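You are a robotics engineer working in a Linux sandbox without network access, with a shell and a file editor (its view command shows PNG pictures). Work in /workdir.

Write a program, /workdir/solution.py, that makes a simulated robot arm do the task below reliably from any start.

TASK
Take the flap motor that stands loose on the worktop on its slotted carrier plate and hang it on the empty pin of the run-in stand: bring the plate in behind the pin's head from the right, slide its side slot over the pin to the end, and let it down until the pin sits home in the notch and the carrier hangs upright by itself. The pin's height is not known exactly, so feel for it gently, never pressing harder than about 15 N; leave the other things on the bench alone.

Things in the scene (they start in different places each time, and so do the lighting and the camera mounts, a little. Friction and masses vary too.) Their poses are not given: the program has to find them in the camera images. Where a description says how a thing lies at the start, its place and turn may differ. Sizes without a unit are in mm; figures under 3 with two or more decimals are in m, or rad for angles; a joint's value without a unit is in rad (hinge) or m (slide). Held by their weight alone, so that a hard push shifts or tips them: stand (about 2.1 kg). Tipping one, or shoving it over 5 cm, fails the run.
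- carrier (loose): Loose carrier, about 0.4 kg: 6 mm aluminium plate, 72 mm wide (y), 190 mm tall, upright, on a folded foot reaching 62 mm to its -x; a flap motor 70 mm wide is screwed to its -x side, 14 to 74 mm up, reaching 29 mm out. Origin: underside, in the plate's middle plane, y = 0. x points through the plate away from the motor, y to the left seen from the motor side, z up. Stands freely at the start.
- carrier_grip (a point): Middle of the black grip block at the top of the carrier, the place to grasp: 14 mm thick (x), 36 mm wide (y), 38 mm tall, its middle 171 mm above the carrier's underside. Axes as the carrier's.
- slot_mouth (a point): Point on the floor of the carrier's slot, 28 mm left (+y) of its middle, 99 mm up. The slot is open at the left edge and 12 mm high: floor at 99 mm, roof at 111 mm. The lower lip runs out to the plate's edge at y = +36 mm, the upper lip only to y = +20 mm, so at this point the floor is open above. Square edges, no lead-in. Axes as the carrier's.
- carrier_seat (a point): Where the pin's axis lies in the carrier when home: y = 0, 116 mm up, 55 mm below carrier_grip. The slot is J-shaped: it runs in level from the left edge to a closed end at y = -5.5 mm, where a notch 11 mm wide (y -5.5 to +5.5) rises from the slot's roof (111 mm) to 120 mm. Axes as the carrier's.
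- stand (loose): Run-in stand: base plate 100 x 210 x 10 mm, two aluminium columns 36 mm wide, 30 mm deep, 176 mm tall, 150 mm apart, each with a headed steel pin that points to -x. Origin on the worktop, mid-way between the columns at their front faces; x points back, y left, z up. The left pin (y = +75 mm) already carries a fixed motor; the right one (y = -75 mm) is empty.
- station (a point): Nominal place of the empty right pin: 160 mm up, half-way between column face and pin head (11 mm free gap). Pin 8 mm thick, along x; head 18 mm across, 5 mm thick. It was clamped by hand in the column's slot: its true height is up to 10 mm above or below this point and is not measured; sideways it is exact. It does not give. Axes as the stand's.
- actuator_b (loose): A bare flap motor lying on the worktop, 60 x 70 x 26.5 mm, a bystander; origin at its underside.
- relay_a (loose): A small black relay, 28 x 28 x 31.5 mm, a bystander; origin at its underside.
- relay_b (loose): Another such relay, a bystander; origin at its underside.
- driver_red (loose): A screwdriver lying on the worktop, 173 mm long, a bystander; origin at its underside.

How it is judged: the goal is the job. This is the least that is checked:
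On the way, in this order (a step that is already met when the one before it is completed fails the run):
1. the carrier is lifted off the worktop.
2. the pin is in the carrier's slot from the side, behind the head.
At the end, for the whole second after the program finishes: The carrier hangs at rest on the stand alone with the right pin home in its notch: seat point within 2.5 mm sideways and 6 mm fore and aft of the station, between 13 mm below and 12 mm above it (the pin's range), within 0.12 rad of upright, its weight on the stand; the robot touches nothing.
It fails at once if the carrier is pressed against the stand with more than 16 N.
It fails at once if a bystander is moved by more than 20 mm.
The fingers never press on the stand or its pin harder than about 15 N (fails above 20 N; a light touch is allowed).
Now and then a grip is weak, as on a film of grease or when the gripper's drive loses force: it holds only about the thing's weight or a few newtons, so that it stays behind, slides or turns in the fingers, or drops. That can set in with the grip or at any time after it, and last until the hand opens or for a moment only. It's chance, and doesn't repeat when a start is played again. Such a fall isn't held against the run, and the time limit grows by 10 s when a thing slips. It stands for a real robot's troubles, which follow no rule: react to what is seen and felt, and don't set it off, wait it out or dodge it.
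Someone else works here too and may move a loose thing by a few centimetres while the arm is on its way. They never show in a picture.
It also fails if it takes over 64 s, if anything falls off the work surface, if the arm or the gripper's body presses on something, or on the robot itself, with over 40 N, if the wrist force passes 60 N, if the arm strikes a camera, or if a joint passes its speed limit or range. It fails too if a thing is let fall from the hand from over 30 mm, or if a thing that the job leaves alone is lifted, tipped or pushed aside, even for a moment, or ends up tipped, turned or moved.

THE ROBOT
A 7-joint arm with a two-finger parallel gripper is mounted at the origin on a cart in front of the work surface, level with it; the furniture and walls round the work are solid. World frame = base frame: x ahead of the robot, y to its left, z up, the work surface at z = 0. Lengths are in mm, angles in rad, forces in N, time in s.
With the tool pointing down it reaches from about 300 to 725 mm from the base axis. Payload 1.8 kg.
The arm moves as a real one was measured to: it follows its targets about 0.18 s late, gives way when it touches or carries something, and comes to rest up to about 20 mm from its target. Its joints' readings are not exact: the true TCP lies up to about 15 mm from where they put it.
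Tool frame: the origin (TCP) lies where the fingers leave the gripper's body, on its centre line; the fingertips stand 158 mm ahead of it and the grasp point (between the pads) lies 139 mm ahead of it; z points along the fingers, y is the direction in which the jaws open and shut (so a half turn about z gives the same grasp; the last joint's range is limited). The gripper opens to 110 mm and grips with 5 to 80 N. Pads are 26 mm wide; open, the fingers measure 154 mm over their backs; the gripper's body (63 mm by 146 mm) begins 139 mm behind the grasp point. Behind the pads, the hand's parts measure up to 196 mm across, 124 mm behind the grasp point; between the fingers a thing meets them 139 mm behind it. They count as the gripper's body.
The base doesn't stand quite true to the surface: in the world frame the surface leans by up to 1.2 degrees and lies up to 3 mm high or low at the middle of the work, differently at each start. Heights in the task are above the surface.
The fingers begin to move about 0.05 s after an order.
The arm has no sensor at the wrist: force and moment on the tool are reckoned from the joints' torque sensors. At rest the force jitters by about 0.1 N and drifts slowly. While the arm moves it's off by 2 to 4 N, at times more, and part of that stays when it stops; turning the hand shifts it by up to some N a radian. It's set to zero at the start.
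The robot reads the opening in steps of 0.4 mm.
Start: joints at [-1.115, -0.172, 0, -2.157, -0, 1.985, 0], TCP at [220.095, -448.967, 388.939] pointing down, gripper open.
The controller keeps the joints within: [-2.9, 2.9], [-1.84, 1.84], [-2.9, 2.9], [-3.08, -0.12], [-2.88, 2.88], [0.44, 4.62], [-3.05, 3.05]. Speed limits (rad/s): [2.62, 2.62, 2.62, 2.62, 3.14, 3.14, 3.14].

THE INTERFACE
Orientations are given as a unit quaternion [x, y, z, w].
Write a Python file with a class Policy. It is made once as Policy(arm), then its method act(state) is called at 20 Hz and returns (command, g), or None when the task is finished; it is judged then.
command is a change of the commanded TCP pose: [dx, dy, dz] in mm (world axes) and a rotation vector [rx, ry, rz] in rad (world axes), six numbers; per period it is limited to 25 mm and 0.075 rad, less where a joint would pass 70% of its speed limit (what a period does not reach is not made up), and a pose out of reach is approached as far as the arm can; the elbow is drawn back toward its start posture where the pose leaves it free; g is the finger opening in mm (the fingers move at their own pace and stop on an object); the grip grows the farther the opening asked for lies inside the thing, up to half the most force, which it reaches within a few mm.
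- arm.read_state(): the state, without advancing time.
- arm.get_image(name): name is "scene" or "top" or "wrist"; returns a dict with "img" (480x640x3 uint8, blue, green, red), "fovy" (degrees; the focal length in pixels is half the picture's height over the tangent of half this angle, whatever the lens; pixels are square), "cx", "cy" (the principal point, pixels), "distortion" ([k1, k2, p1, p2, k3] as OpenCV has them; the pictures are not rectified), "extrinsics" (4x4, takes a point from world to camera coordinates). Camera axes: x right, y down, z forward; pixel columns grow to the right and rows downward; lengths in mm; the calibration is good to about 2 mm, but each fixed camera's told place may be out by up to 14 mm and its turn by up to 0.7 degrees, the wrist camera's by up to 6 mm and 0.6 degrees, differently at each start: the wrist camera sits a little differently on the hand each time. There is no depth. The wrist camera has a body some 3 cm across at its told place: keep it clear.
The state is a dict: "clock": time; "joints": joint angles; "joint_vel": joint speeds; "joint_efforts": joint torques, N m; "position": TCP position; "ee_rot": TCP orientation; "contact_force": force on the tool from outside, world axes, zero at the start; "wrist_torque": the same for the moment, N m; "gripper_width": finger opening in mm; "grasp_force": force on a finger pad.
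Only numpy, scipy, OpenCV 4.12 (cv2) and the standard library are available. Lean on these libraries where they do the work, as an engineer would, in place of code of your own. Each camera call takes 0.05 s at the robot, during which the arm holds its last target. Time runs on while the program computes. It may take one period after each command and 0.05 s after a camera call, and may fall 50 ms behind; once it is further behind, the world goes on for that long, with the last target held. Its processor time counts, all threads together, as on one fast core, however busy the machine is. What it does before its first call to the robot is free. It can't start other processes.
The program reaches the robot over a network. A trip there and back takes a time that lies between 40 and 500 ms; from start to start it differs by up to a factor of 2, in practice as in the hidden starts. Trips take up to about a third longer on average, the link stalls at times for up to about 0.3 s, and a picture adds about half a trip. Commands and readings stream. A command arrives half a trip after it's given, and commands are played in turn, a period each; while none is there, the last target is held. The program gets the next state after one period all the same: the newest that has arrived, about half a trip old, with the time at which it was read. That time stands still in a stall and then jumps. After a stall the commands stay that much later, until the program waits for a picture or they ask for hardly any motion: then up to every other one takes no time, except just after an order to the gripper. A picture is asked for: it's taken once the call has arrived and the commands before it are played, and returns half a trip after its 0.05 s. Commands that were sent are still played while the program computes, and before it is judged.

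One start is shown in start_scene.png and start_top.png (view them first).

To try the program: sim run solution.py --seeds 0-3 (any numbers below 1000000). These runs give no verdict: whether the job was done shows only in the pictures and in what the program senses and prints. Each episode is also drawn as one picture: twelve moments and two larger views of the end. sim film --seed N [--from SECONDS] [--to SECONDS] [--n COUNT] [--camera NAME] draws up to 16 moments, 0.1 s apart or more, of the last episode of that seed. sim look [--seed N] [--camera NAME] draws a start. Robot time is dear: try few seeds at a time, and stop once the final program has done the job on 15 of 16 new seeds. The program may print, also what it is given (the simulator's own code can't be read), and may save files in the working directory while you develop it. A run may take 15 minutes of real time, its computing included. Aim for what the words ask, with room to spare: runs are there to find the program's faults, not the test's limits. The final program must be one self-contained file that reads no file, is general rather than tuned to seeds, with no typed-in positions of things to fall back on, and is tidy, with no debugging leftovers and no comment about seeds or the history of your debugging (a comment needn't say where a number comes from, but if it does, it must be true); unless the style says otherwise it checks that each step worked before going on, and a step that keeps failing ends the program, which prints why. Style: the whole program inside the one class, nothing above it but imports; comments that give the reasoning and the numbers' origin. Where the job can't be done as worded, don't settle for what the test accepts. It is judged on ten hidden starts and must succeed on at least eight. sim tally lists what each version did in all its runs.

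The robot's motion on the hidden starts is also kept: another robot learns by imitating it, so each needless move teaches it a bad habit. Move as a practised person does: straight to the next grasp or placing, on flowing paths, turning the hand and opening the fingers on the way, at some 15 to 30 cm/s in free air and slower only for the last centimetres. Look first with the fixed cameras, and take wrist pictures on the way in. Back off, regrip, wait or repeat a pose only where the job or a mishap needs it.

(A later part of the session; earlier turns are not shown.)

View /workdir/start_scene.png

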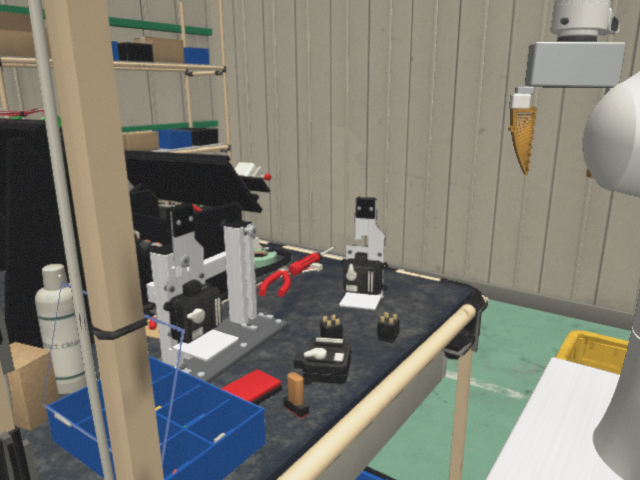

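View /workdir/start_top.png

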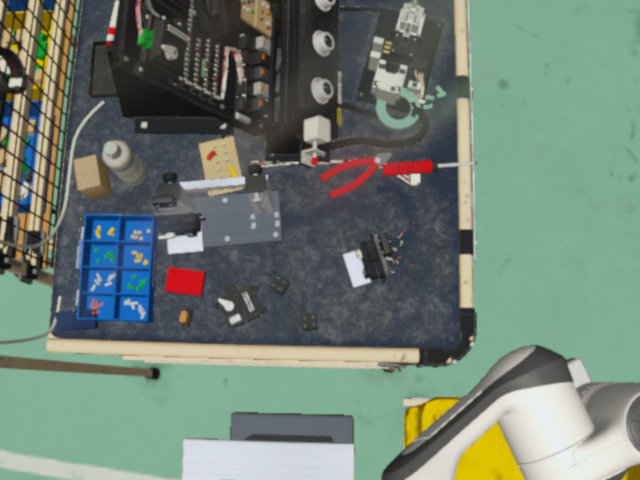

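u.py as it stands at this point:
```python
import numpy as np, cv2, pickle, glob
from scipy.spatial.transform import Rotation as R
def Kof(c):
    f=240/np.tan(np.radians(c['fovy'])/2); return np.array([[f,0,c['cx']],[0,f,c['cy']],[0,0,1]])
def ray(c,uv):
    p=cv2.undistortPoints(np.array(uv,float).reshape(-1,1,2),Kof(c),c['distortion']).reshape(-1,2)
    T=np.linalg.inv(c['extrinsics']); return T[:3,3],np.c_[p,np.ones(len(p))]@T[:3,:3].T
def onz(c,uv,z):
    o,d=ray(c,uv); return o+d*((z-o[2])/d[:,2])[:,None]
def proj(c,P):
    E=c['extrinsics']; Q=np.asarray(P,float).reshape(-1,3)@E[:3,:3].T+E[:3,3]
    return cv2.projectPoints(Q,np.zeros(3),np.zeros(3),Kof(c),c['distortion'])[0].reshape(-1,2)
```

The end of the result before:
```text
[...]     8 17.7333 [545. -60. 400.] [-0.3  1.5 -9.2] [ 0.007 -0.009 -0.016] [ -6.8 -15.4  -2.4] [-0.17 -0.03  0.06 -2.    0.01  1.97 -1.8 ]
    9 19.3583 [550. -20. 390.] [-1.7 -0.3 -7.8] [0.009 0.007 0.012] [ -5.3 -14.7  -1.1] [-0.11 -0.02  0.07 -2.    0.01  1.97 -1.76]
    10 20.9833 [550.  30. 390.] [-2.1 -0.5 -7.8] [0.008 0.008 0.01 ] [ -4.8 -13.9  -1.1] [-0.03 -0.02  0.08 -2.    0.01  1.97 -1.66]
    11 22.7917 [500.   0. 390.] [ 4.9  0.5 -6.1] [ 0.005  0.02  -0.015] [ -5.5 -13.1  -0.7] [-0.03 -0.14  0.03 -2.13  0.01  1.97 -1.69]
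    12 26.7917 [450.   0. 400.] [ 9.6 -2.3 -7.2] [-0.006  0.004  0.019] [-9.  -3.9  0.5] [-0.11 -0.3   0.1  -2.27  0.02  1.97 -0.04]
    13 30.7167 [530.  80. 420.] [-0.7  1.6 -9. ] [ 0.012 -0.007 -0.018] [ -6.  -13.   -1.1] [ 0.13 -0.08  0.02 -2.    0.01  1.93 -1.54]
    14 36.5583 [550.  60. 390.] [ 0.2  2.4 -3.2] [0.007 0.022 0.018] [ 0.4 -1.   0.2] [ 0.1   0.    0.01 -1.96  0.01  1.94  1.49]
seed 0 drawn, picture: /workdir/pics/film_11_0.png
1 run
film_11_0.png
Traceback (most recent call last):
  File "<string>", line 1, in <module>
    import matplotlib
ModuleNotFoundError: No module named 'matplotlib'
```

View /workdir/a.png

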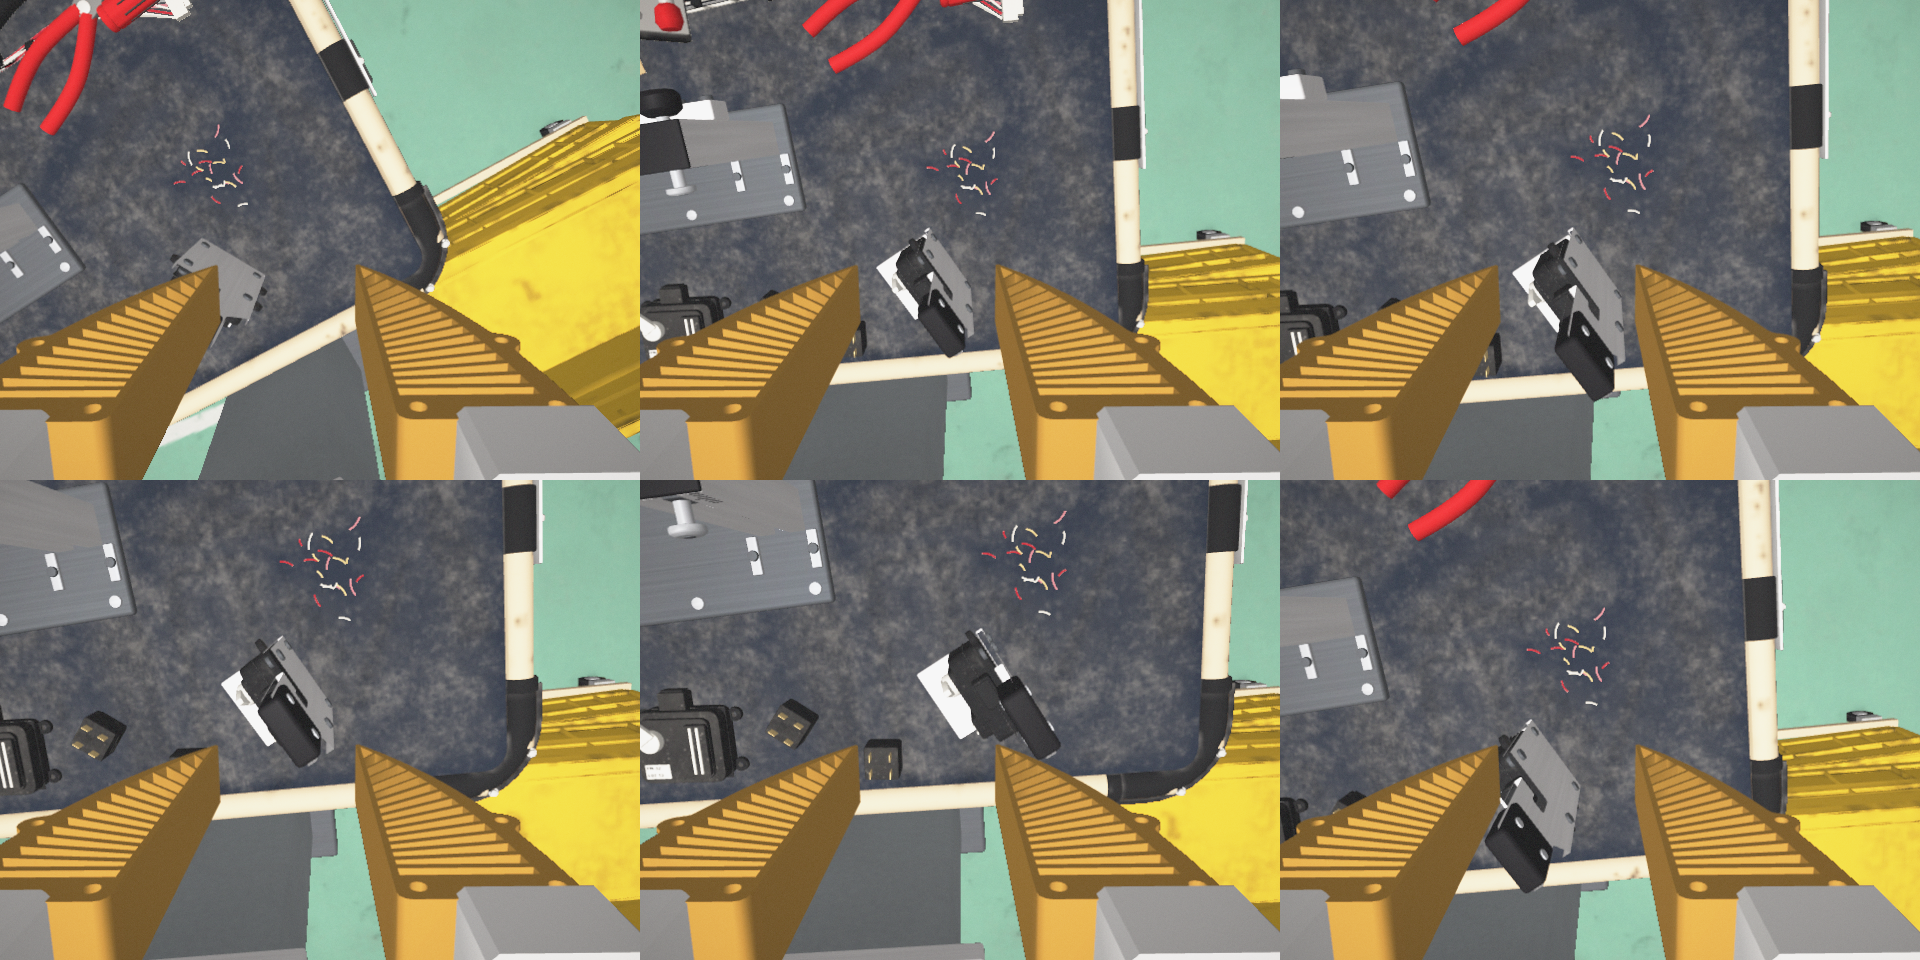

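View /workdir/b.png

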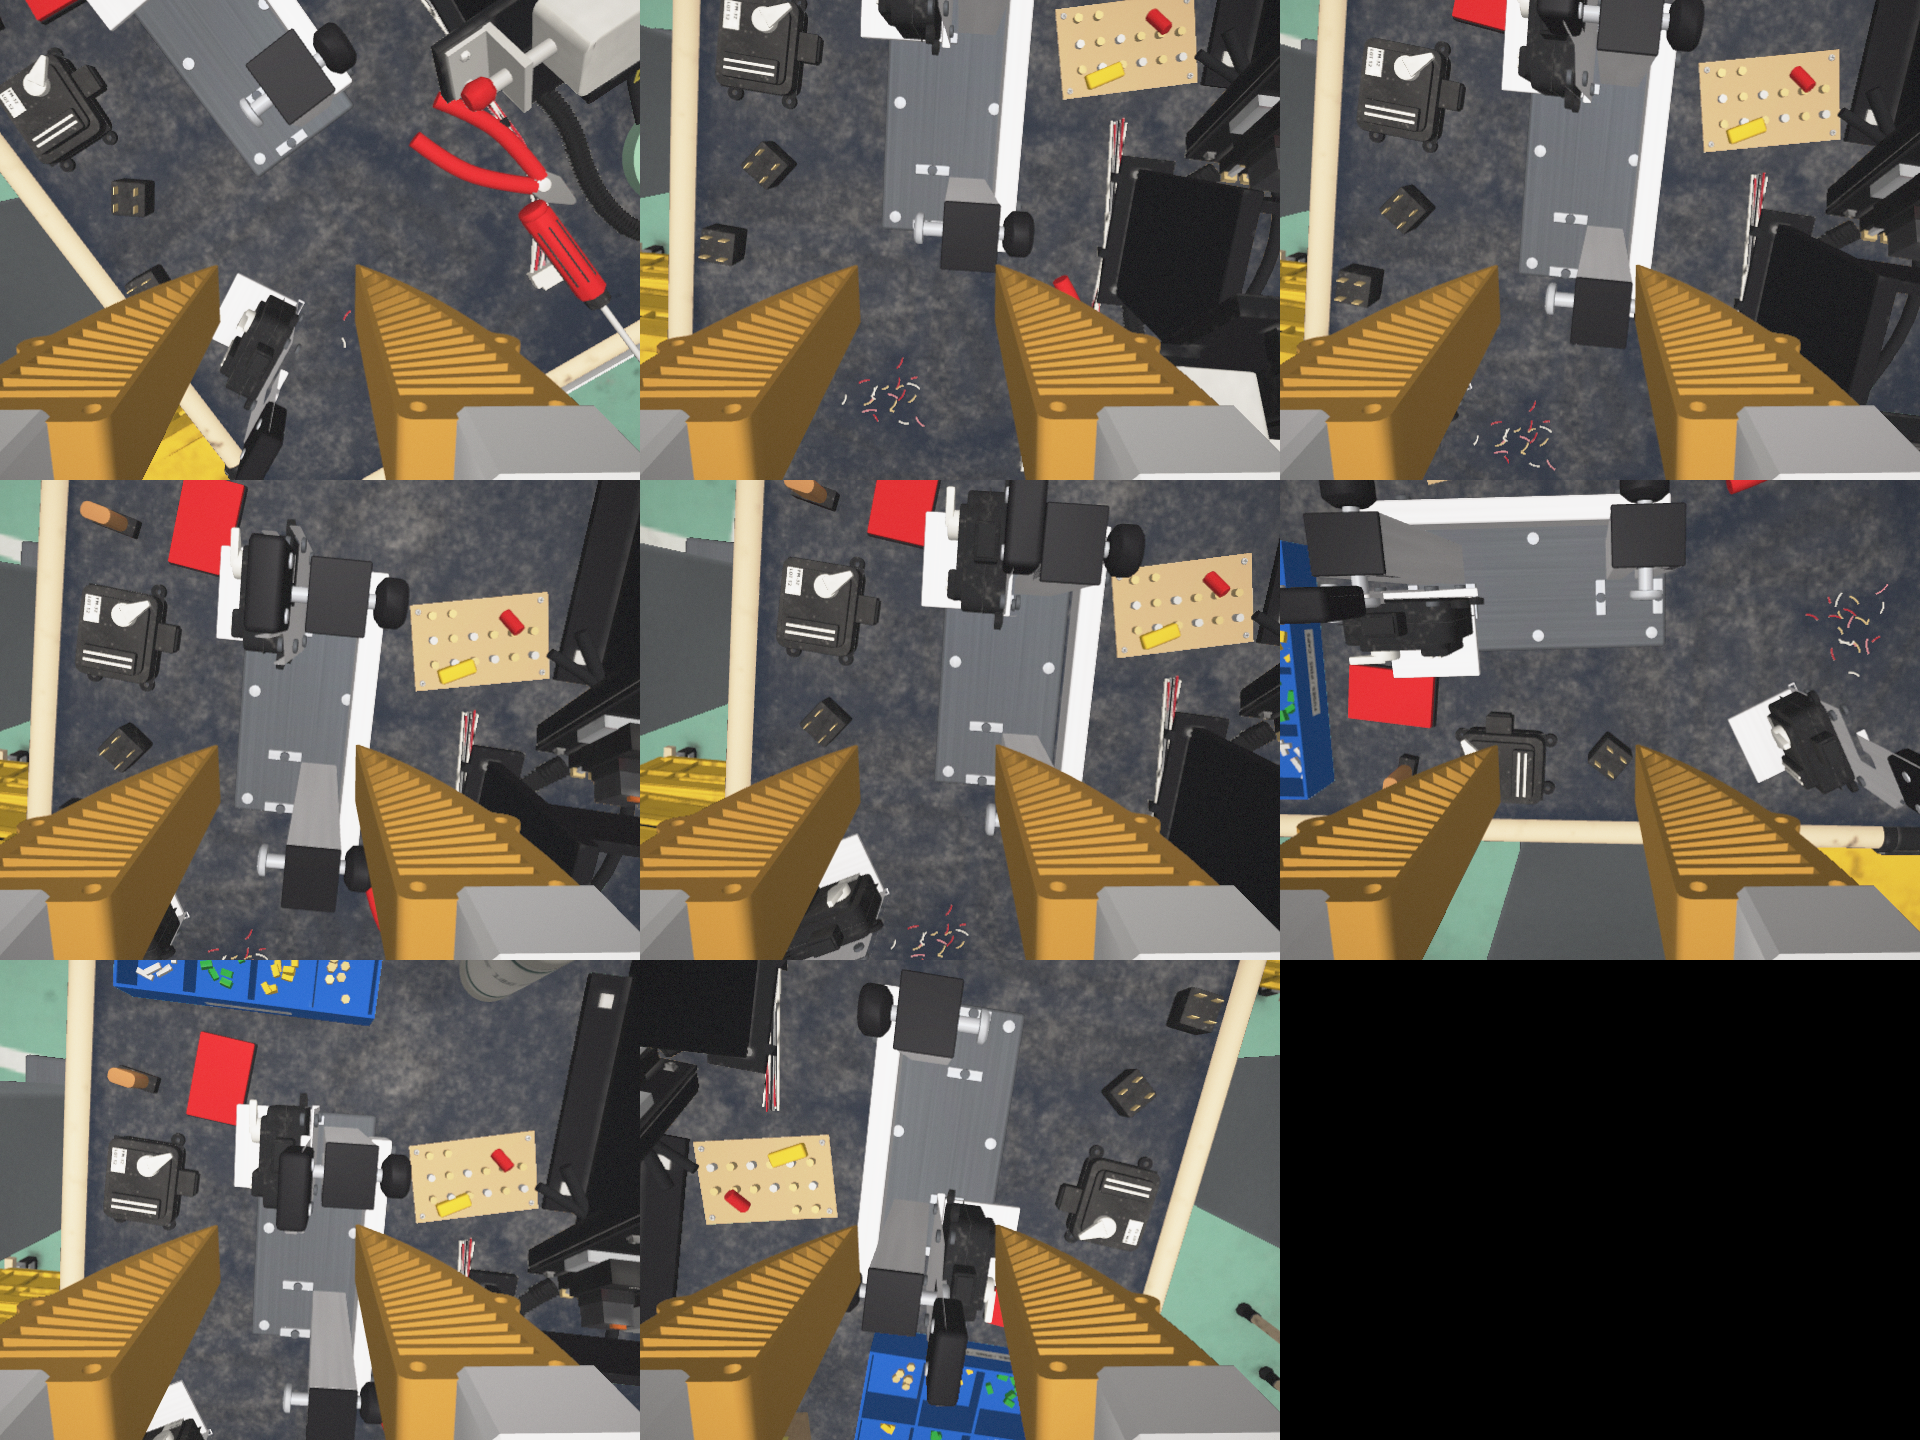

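```bash
cd /workdir; cat >> u.py <<'E'
def plot(rows,fn,W=1800,H=230):
    """rows: list of (title,t,Y)"""
    out=[]; cols=[(0,0,255),(0,150,0),(255,0,0),(0,0,0),(200,0,200),(0,150,200),(150,150,0)]
    t0=min(r[1][0] for r in rows); t1=max(r[1][-1] for r in rows)
    for title,t,Y in rows:
        Y=np.asarray(Y,float).reshape(len(t),-1); im=np.full((H,W,3),255,np.uint8)
        lo,hi=np.nanmin(Y),np.nanmax(Y); hi+=1e-6
        fx=lambda x:(60+(np.asarray(x)-t0)/(t1-t0)*(W-70)).astype(int); fy=lambda y:(H-15-(np.asarray(y)-lo)/(hi-lo)*(H-30)).astype(int)
        s=10**np.floor(np.log10((hi-lo)/2.5)); s*=5 if (hi-lo)/s>20 else 2 if (hi-lo)/s>10 else 1
        for v in np.arange(np.ceil(lo/s)*s,hi,s):
            y=int(fy(v)); cv2.line(im,(60,y),(W,y),(220,)*3); cv2.putText(im,'%.4g'%round(v,6),(2,y+4),0,0.4,(0,0,0))
        for v in np.arange(np.ceil(t0),t1):
            x=int(fx(v)); cv2.line(im,(x,0),(x,H),(220,)*3); cv2.putText(im,'%d'%v,(x,H-2),0,0.4,(0,0,0))
        for k in range(Y.shape[1]): cv2.polylines(im,[np.c_[fx(t),fy(Y[:,k])].astype(np.int32)],False,cols[k%7],1,cv2.LINE_AA)
        cv2.putText(im,title,(70,14),0,0.5,(0,0,0)); out.append(im)
    cv2.imwrite(fn,np.vstack(out))
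E
python3 -c "
from u import *
L,P=pickle.load(open('d/ex1.pkl','rb'))
print(P[0]['top']['extrinsics'], pickle.load(open('d/g0_871.pkl','rb'))['top']['extrinsics'])
cv2.imwrite('a.png',np.vstack([np.hstack([P[i][n]['img'] for i in (0,1,10)]) for n in ('top','scene')]))
t=np.array([l[0]['clock'] for l in L]); g=lambda k:np.array([l[0][k] for l in L]); c=np.array([l[1] for l in L])
er=np.array([(R.from_quat(l[0]['ee_rot'])*R.from_quat(l[2]).inv()).as_rotvec() for l in L])
plot([('pos',t,np.c_[g('position'),c]),('err',t,np.clip(g('position')-c,-20,20)),('rot',t,np.clip(er,-.05,.05)),('F',t,g('contact_force')),('M',t,g('wrist_torque')),('w',t,g('gripper_width'))],'p.png')
"
```

View /workdir/a.png

View /workdir/p.png

```text
[[-1.00853051e-02 -9.99892297e-01 -1.06621011e-02 -8.01468684e+01]
 [-9.78734353e-01  1.20554890e-02 -2.04777270e-01  5.50569330e+02]
 [ 2.04883752e-01  8.37012335e-03 -9.78750524e-01  1.33022369e+03]
 [ 0.00000000e+00  0.00000000e+00  0.00000000e+00  1.00000000e+00]] [[-1.87333639e-02 -9.99824375e-01 -5.29006415e-04 -8.23390458e+01]
 [-9.86013506e-01  1.85622284e-02 -1.65628528e-01  5.08447643e+02]
 [ 1.65609259e-01 -2.58117202e-03 -9.86188071e-01  1.33852280e+03]
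 [ 0.00000000e+00  0.00000000e+00  0.00000000e+00  1.00000000e+00]]
```

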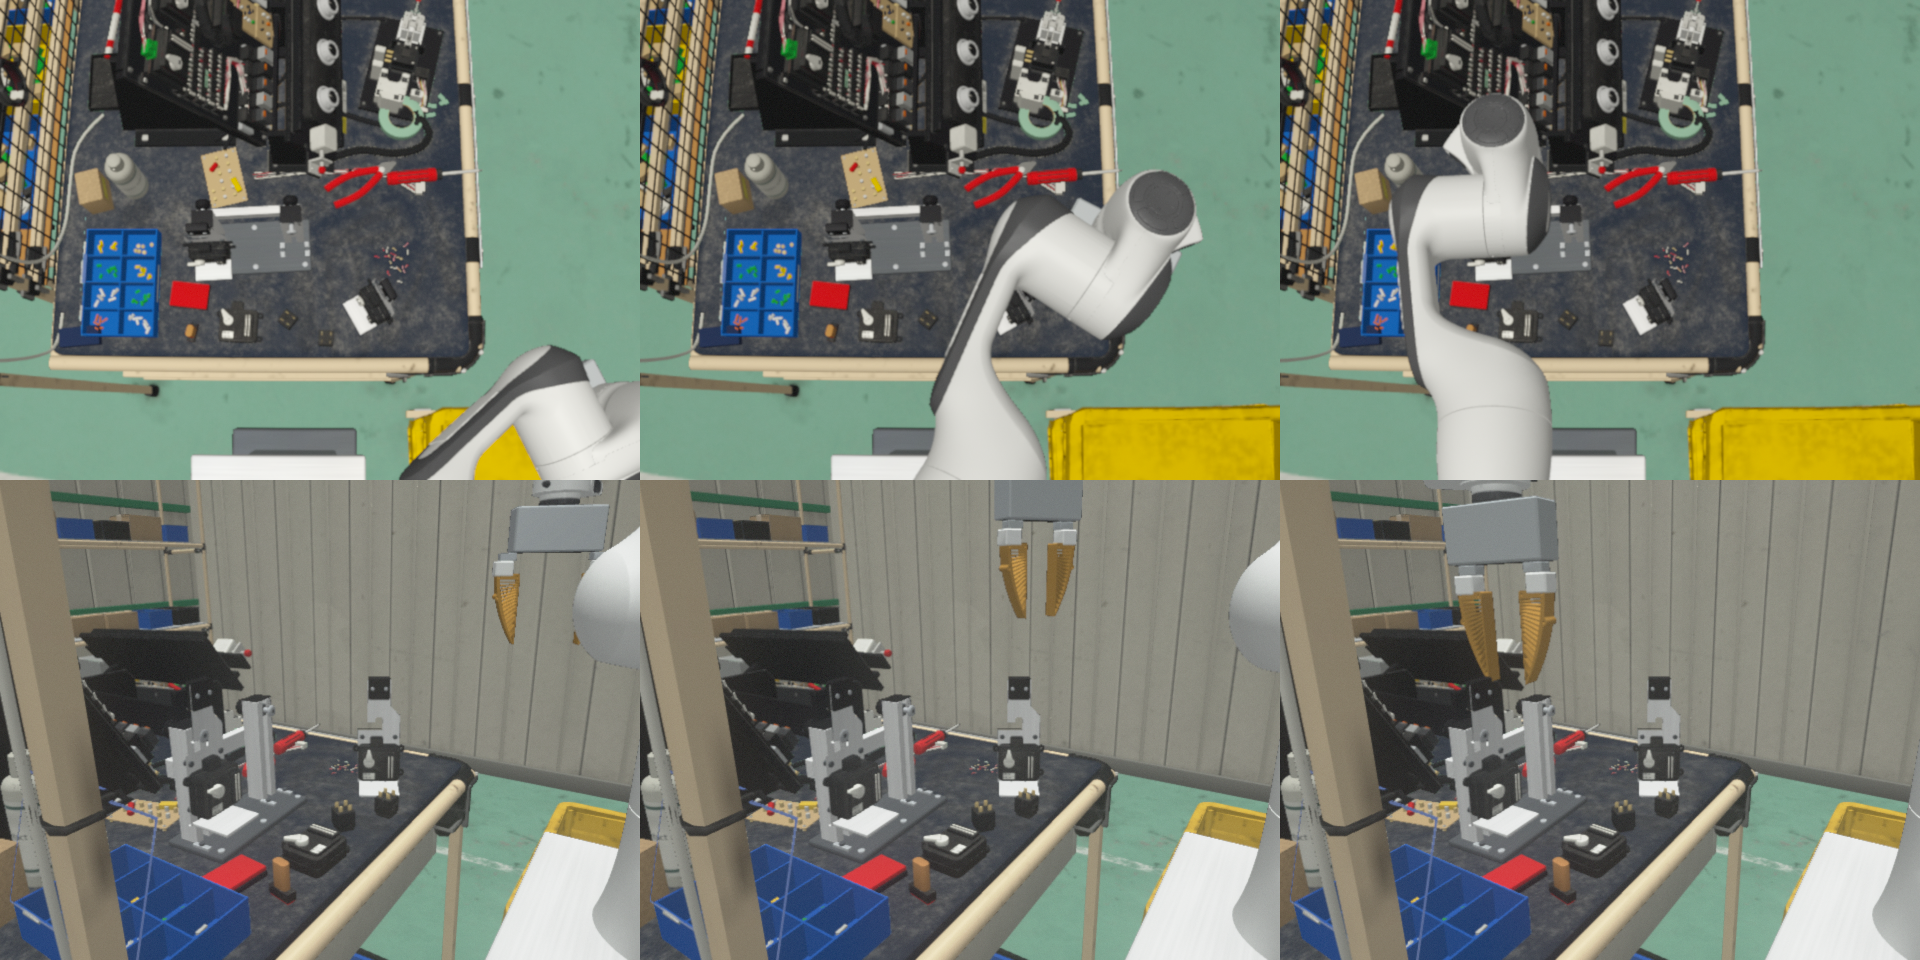

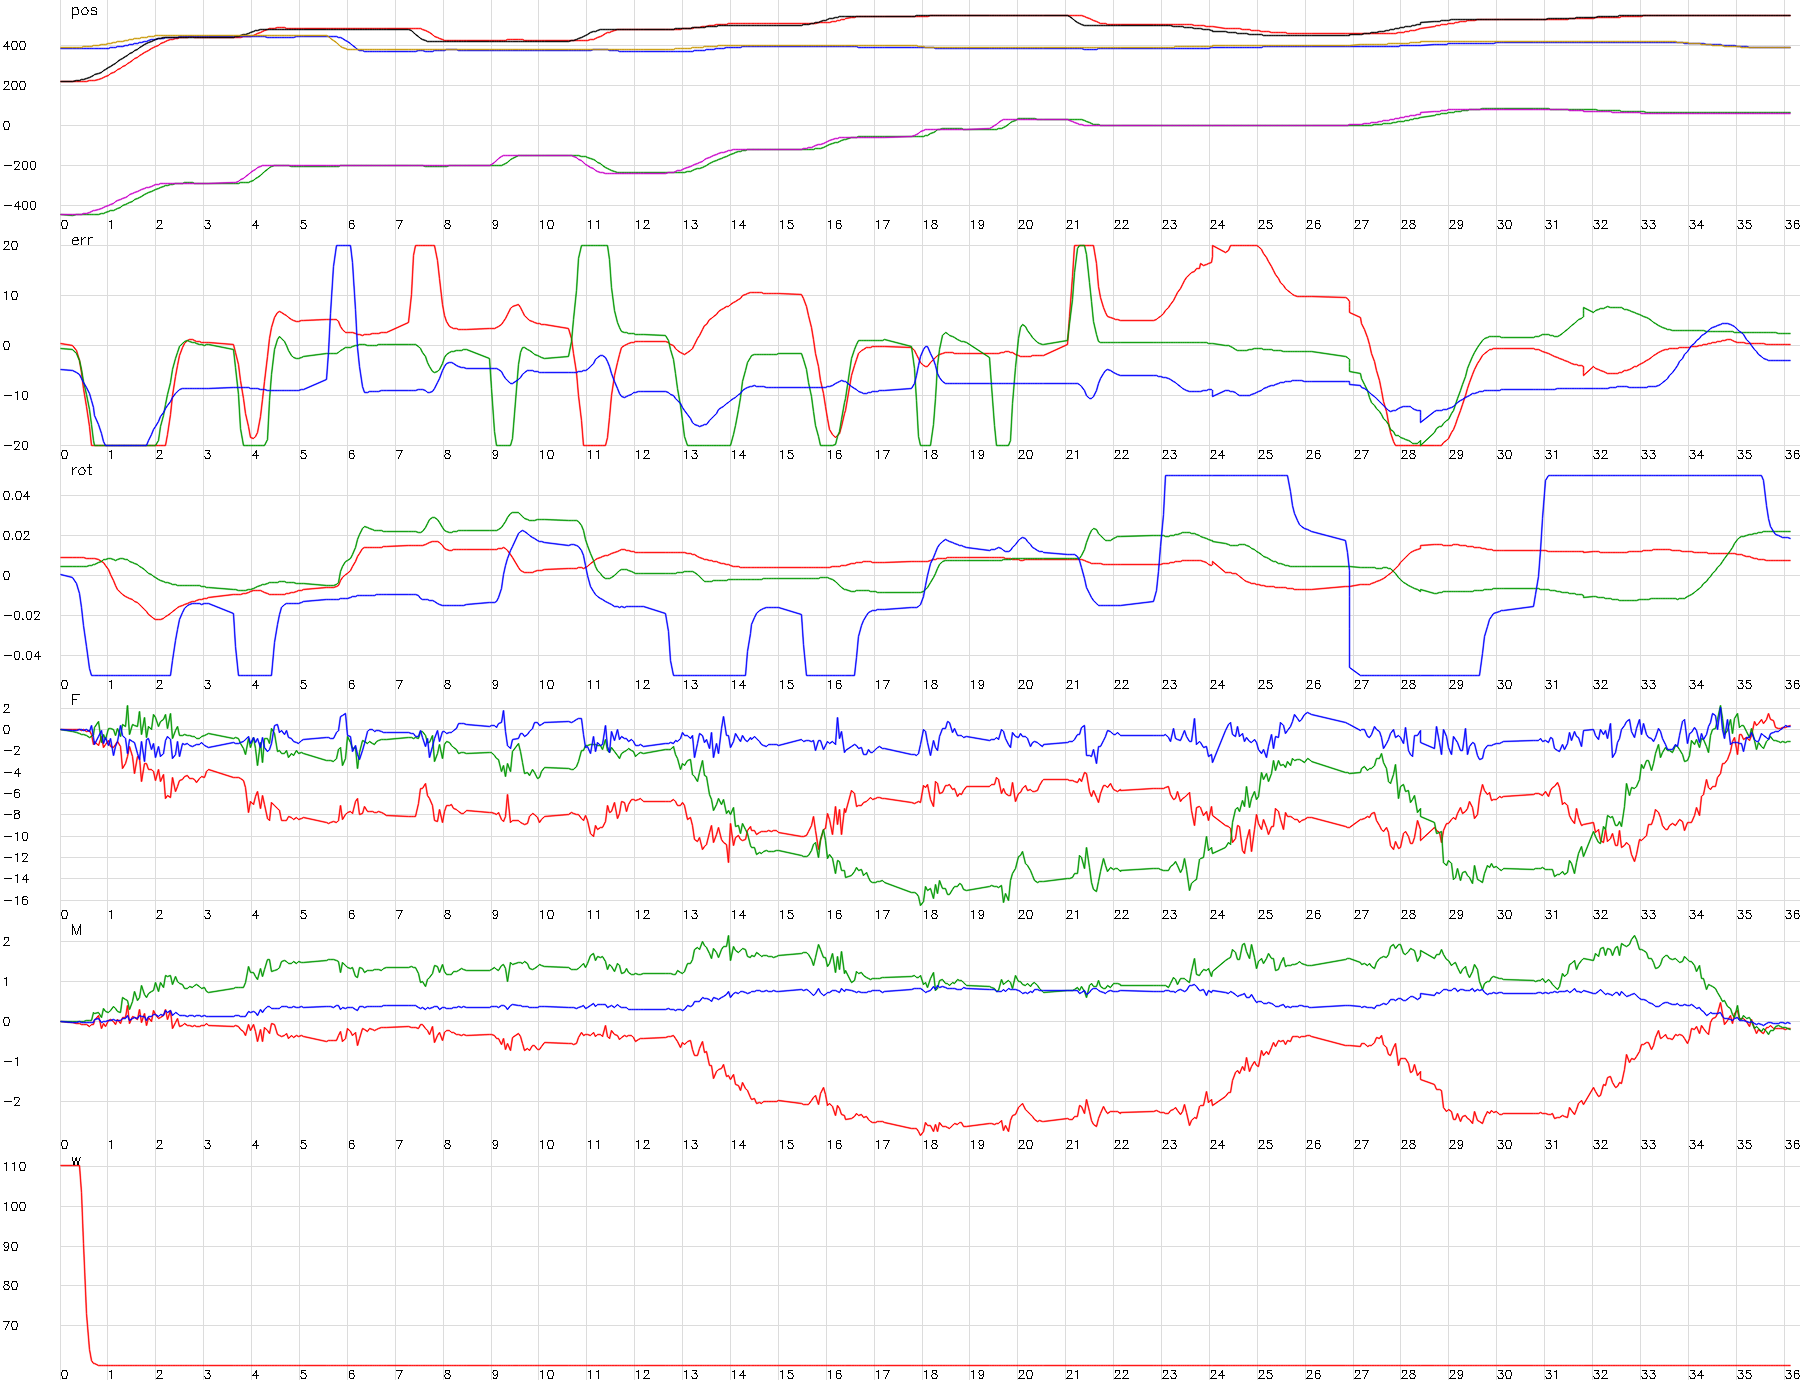

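```bash
cd /workdir; cat >> u.py <<'E'
DH=[(0,333,0),(0,0,-np.pi/2),(0,316,np.pi/2),(82.5,0,np.pi/2),(-82.5,384,-np.pi/2),(0,0,np.pi/2),(88,0,np.pi/2)]
def fk(q,tool=np.eye(4)):
    T=np.eye(4); Z=[];O=[]
    for (a,d,al),t in zip(DH,q):
        ca,sa,c,s=np.cos(al),np.sin(al),np.cos(t),np.sin(t)
        T=T@np.array([[c,-s,0,a],[s*ca,c*ca,-sa,-d*sa],[s*sa,c*sa,ca,d*ca],[0,0,0,1]]); Z.append(T[:3,2]);O.append(T[:3,3])
    T=T@tool; Z=np.array(Z);O=np.array(O)
    return T,np.vstack([np.cross(Z,T[:3,3]-O).T,Z.T])
def TT(p,q):
    T=np.eye(4);T[:3,:3]=R.from_quat(q).as_matrix();T[:3,3]=p;return T
E
python3 -c "
from u import *
np.set_printoptions(suppress=True,precision=4,linewidth=150)
L,P=pickle.load(open('d/ex1.pkl','rb'))
for i in (0,100,400):
    s=L[i][0]; print(np.linalg.inv(fk(s['joints'])[0])@TT(s['position'],s['ee_rot']))
print(fk([-1.115, -0.172, 0, -2.157, -0, 1.985, 0])[0])
print(np.diff([l[0]['clock'] for l in L])[:120])
"
```

```text
[[  1.    0.    0.    0. ]
 [ -0.    1.   -0.   -0. ]
 [  0.    0.    1.  190.5]
 [  0.    0.    0.    1. ]]
[[  1.    0.    0.    0. ]
 [ -0.    1.   -0.   -0. ]
 [ -0.    0.    1.  190.5]
 [  0.    0.    0.    1. ]]
[[  1.    0.    0.    0. ]
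 [ -0.    1.   -0.   -0. ]
 [ -0.    0.    1.  190.5]
 [  0.    0.    0.    1. ]]
[[   0.4402   -0.8979   -0.      220.0576]
 [  -0.8979   -0.4402   -0.     -448.8918]
 [   0.        0.       -1.      579.4359]
 [   0.        0.        0.        1.    ]]
[0.2667 0.0833 0.05   0.0583 0.0417 0.05   0.0583 0.05   0.0417 0.0167 0.0833 0.0583 0.05   0.0417 0.0583 0.05   0.05   0.0417 0.0583 0.05   0.05
 0.05   0.0417 0.0583 0.05   0.05   0.05   0.05   0.0417 0.0583 0.05   0.05   0.05   0.05   0.0417 0.05   0.0583 0.05   0.05   0.0417 0.05   0.05
 0.0583 0.0417 0.05   0.05   0.05   0.0583 0.0417 0.0583 0.0417 0.0583 0.05   0.05   0.05   0.0417 0.0583 0.5167 0.05   0.0583 0.0417 0.05   0.0583
 0.05   0.0417 0.0583 0.05   0.0417 0.0583 0.05   0.0417 0.0583 0.05   0.0417 0.0583 0.05   0.0417 0.0583 0.05   0.0417 0.05   0.0583 0.0417 0.0583
 0.05   0.05   0.05   0.475  0.0584 0.0416 0.05   0.0584 0.0416 0.0584 0.0333 0.0667 0.0416 0.05   0.0584 0.05   0.05   0.0333 0.0583 0.05   0.0584
 0.05   0.05   0.0416 0.0584 0.0416 0.0584 0.0416 0.0584 0.4666 0.05   0.05   0.0417 0.0583 0.05   0.0417]
```

```bash
cd /workdir; cat >> u.py <<'E'
def zoom(img,x0,y0,w,h,s=5,gamma=0.7,grid=20):
    a=cv2.resize(img[y0:y0+h,x0:x0+w],None,fx=s,fy=s,interpolation=cv2.INTER_CUBIC)
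    a=(255*(a/255.)**gamma).astype(np.uint8)
    if grid:
      for x in range((x0//grid+1)*grid,x0+w,grid):
        X=int((x-x0+.5)*s); cv2.line(a,(X,0),(X,8),(0,255,255)); cv2.putText(a,str(x),(X-12,20),0,.4,(0,255,255))
      for y in range((y0//grid+1)*grid,y0+h,grid):
        Y=int((y-y0+.5)*s); cv2.line(a,(0,Y),(8,Y),(0,255,255)); cv2.putText(a,str(y),(10,Y+4),0,.4,(0,255,255))
    return a
E
python3 -c "
from u import *
L,P=pickle.load(open('d/ex1.pkl','rb'))
w=lambda i:P[i]['wrist']['img']
cv2.imwrite('a.png',np.vstack([np.hstack([zoom(w(5),265,135,180,170),zoom(w(4),200,135,180,170)]),np.hstack([zoom(w(6),185,240,180,170),zoom(w(12),440,180,180,170)])]))
cv2.imwrite('b.png',np.vstack([np.hstack([zoom(w(8),230,130,180,170),zoom(w(7),200,15,180,170)]),np.hstack([zoom(w(12),270,5,180,170),zoom(w(10),210,30,180,170)])]))
"
```

View /workdir/a.png

View /workdir/b.png

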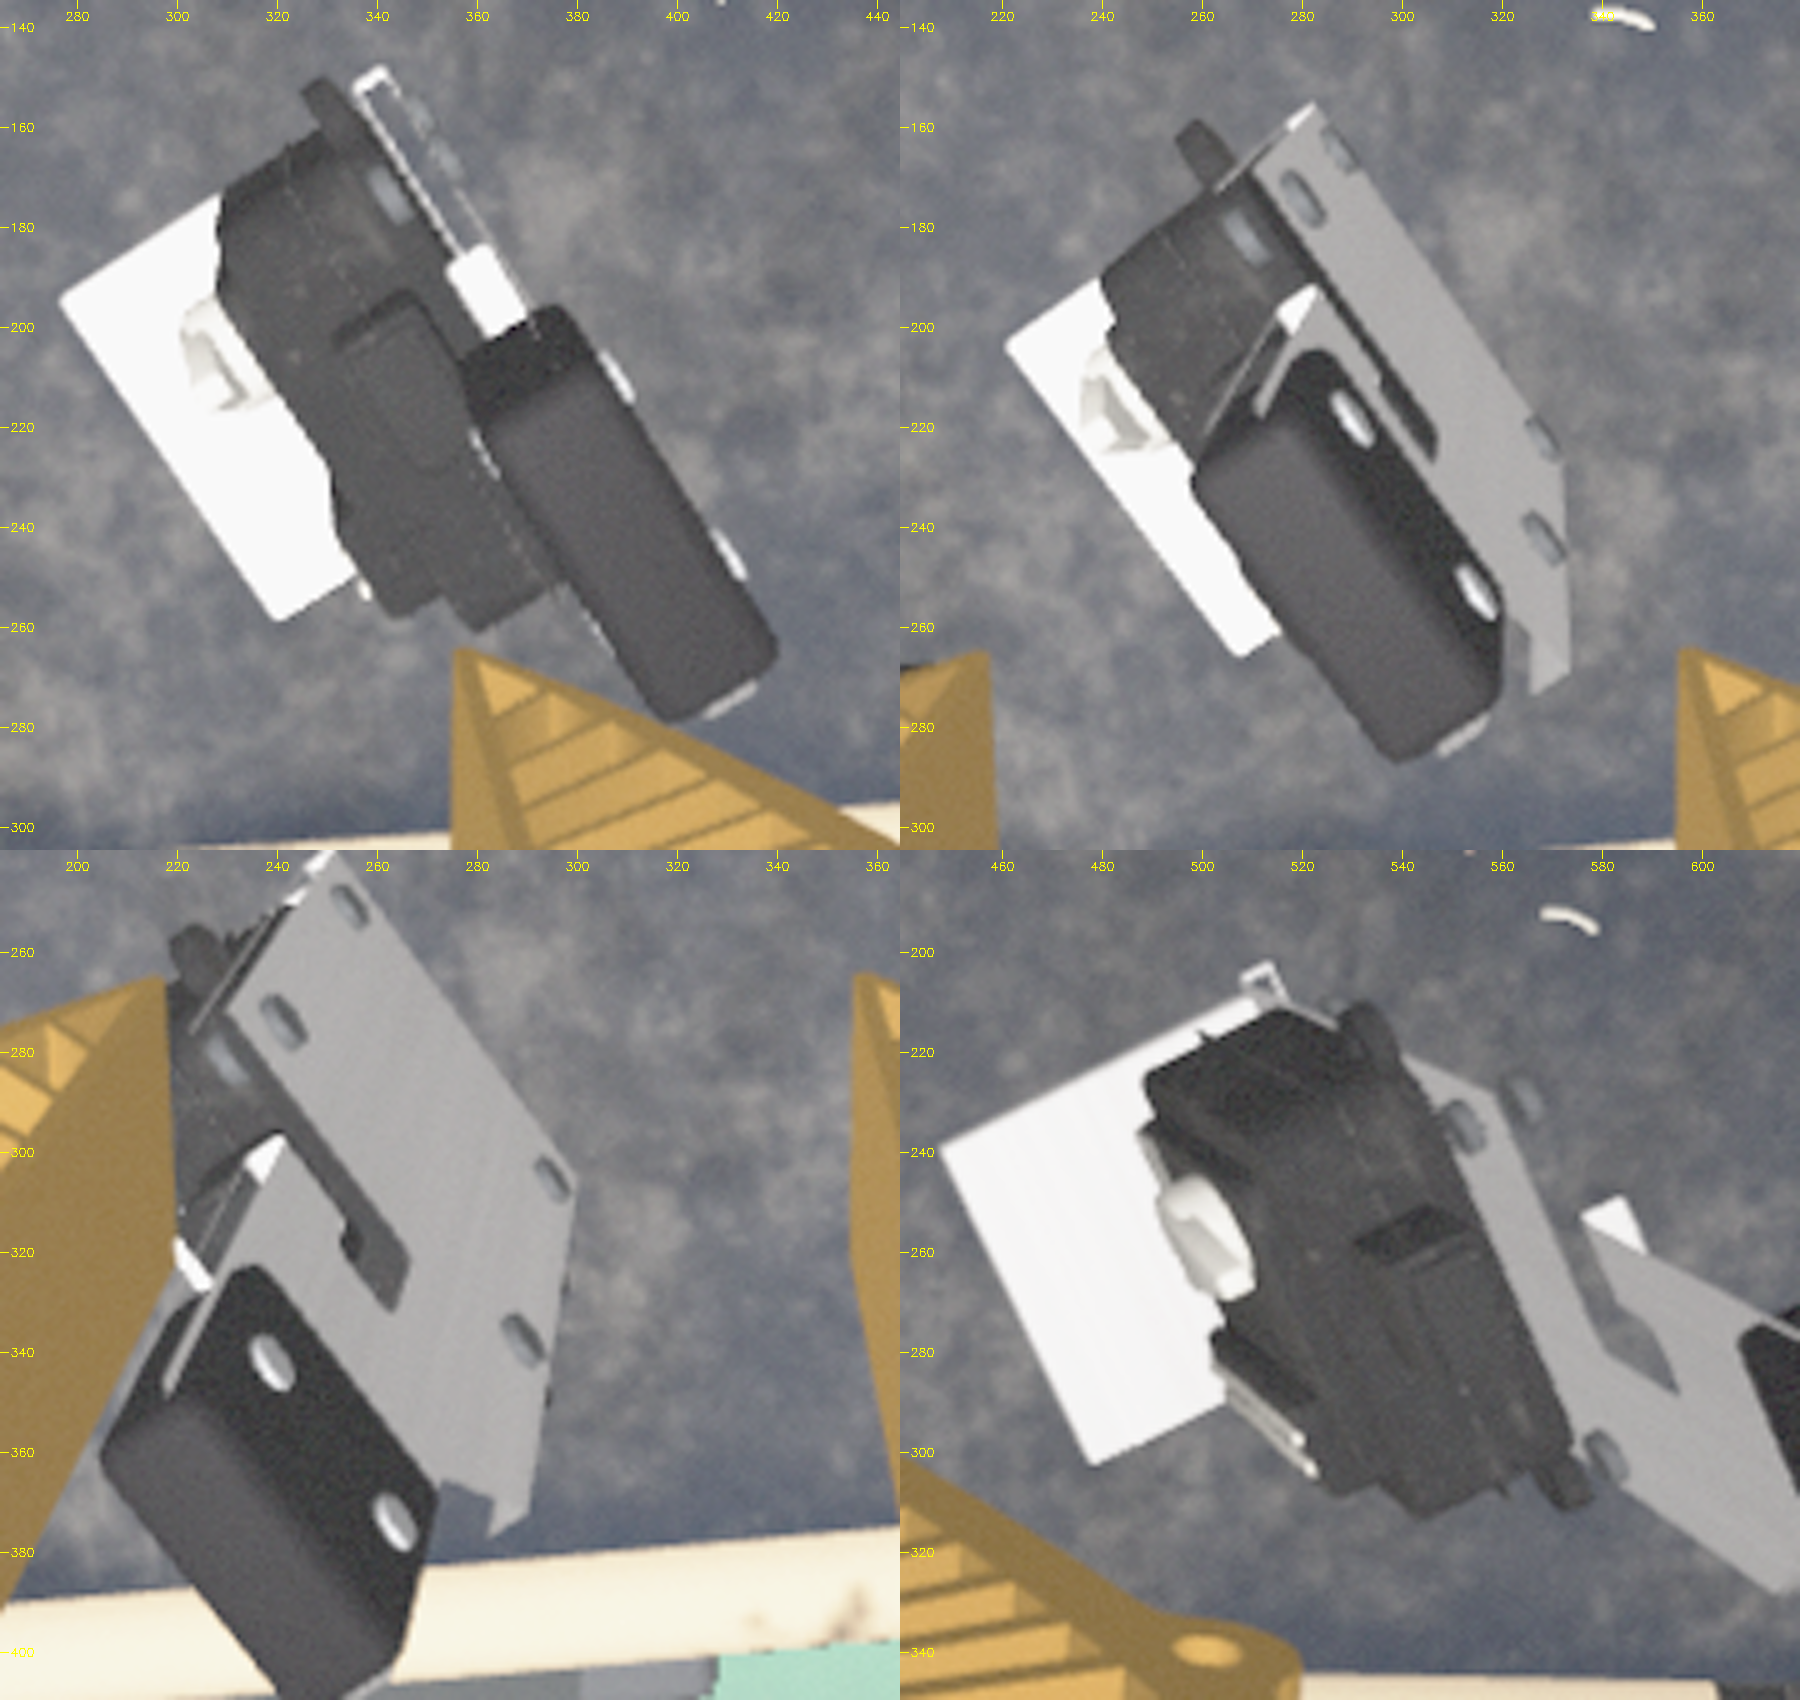

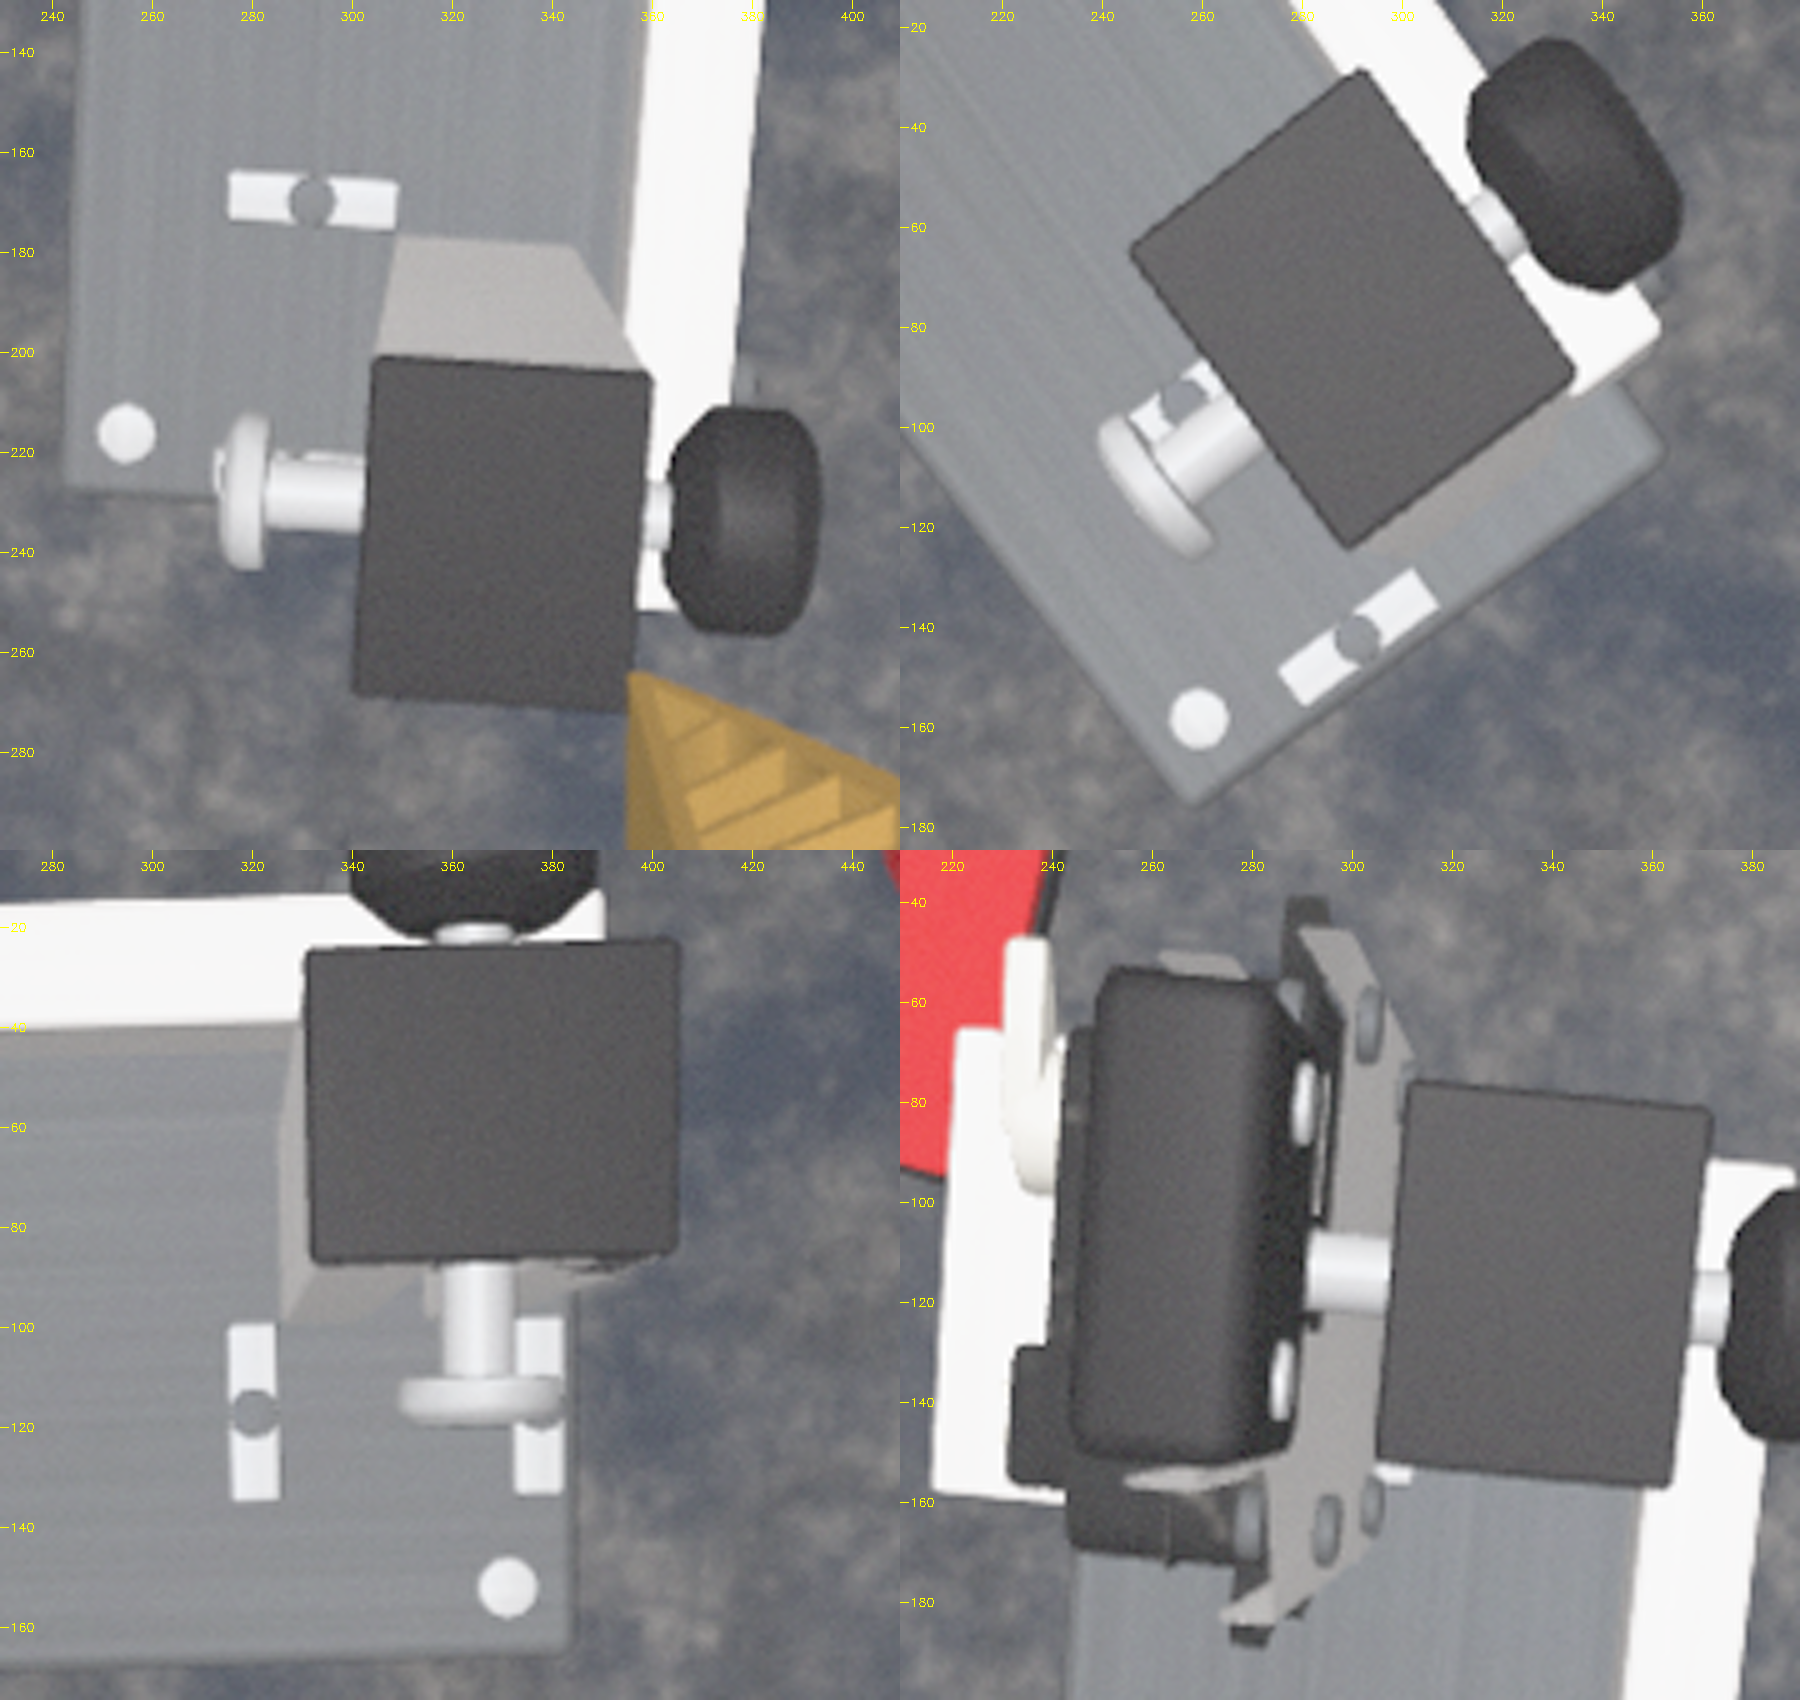

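```bash
cd /workdir; cat > tri.py <<'E'
from u import *
np.set_printoptions(suppress=True,precision=1,linewidth=150)
L,P=pickle.load(open('d/ex1.pkl','rb'))
def tri(obs):
    A=np.zeros((3,3));b=np.zeros(3);rs=[]
    for i,uv in obs.items():
        o,d=ray(P[i]['wrist'],uv); d=d[0]/np.linalg.norm(d); M=np.eye(3)-np.outer(d,d);A+=M;b+=M@o;rs.append((o,M))
    X=np.linalg.solve(A,b); print(X,np.array([np.linalg.norm(M@(X-o)) for o,M in rs])); return X
a=tri({5:(276,194.5),4:(220,203.5),12:(447,239)}); b=tri({5:(320,259),4:(267.5,266),12:(478,303)}); print(np.linalg.norm(a-b))
tri({5:(341,148),4:(282,155),12:(513,202)})
print('cap');c=[tri({8:(304,200.5),7:(245,64.5),12:(331.5,87.5)}),tri({8:(360,204),7:(292,28),12:(330,24)}),tri({8:(300,268),7:(289,124.5),12:(405,85)}),tri({7:(335,89.5),12:(405.5,22)})]
print(np.linalg.norm(c[0]-c[1]),np.linalg.norm(c[0]-c[2]))
tri({8:(254.7,216),7:(259.3,158),12:(371,152)})
for i in (5,4,12): print(onz(P[i]['wrist'],{5:[(276,194.5),(320,259)],4:[(220,203.5),(267.5,266)],12:[(447,239),(478,303)]}[i],3))
E
python3 tri.py
```

```text
[ 427.  -132.6    7.4] [0.7 1.9 2.7]
[ 368.9 -165.     7.9] [0.6 1.5 2.1]
66.5163657234471
[ 460.9 -188.6    4.7] [0.8 1.6 2.4]
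cap
[547.6 -26.8 175.7] [4.3 1.4 3.8]
[577.9 -25.4 176.1] [4.  1.9 3.6]
[549.6 -64.3 176.6] [4.1 1.4 3.5]
[579.3 -62.5 164.8] [0.8 0.8]
30.33443727254007 37.53882705149084
[506.3 -66.1  16.7] [4.5 2.2 4.7]
[[ 425.6 -132.     3. ]
 [ 366.9 -164.6    3. ]]
[[ 424.4 -131.2    3. ]
 [ 365.9 -164.2    3. ]]
[[ 428.7 -134.     3. ]
 [ 369.4 -166.7    3. ]]
```

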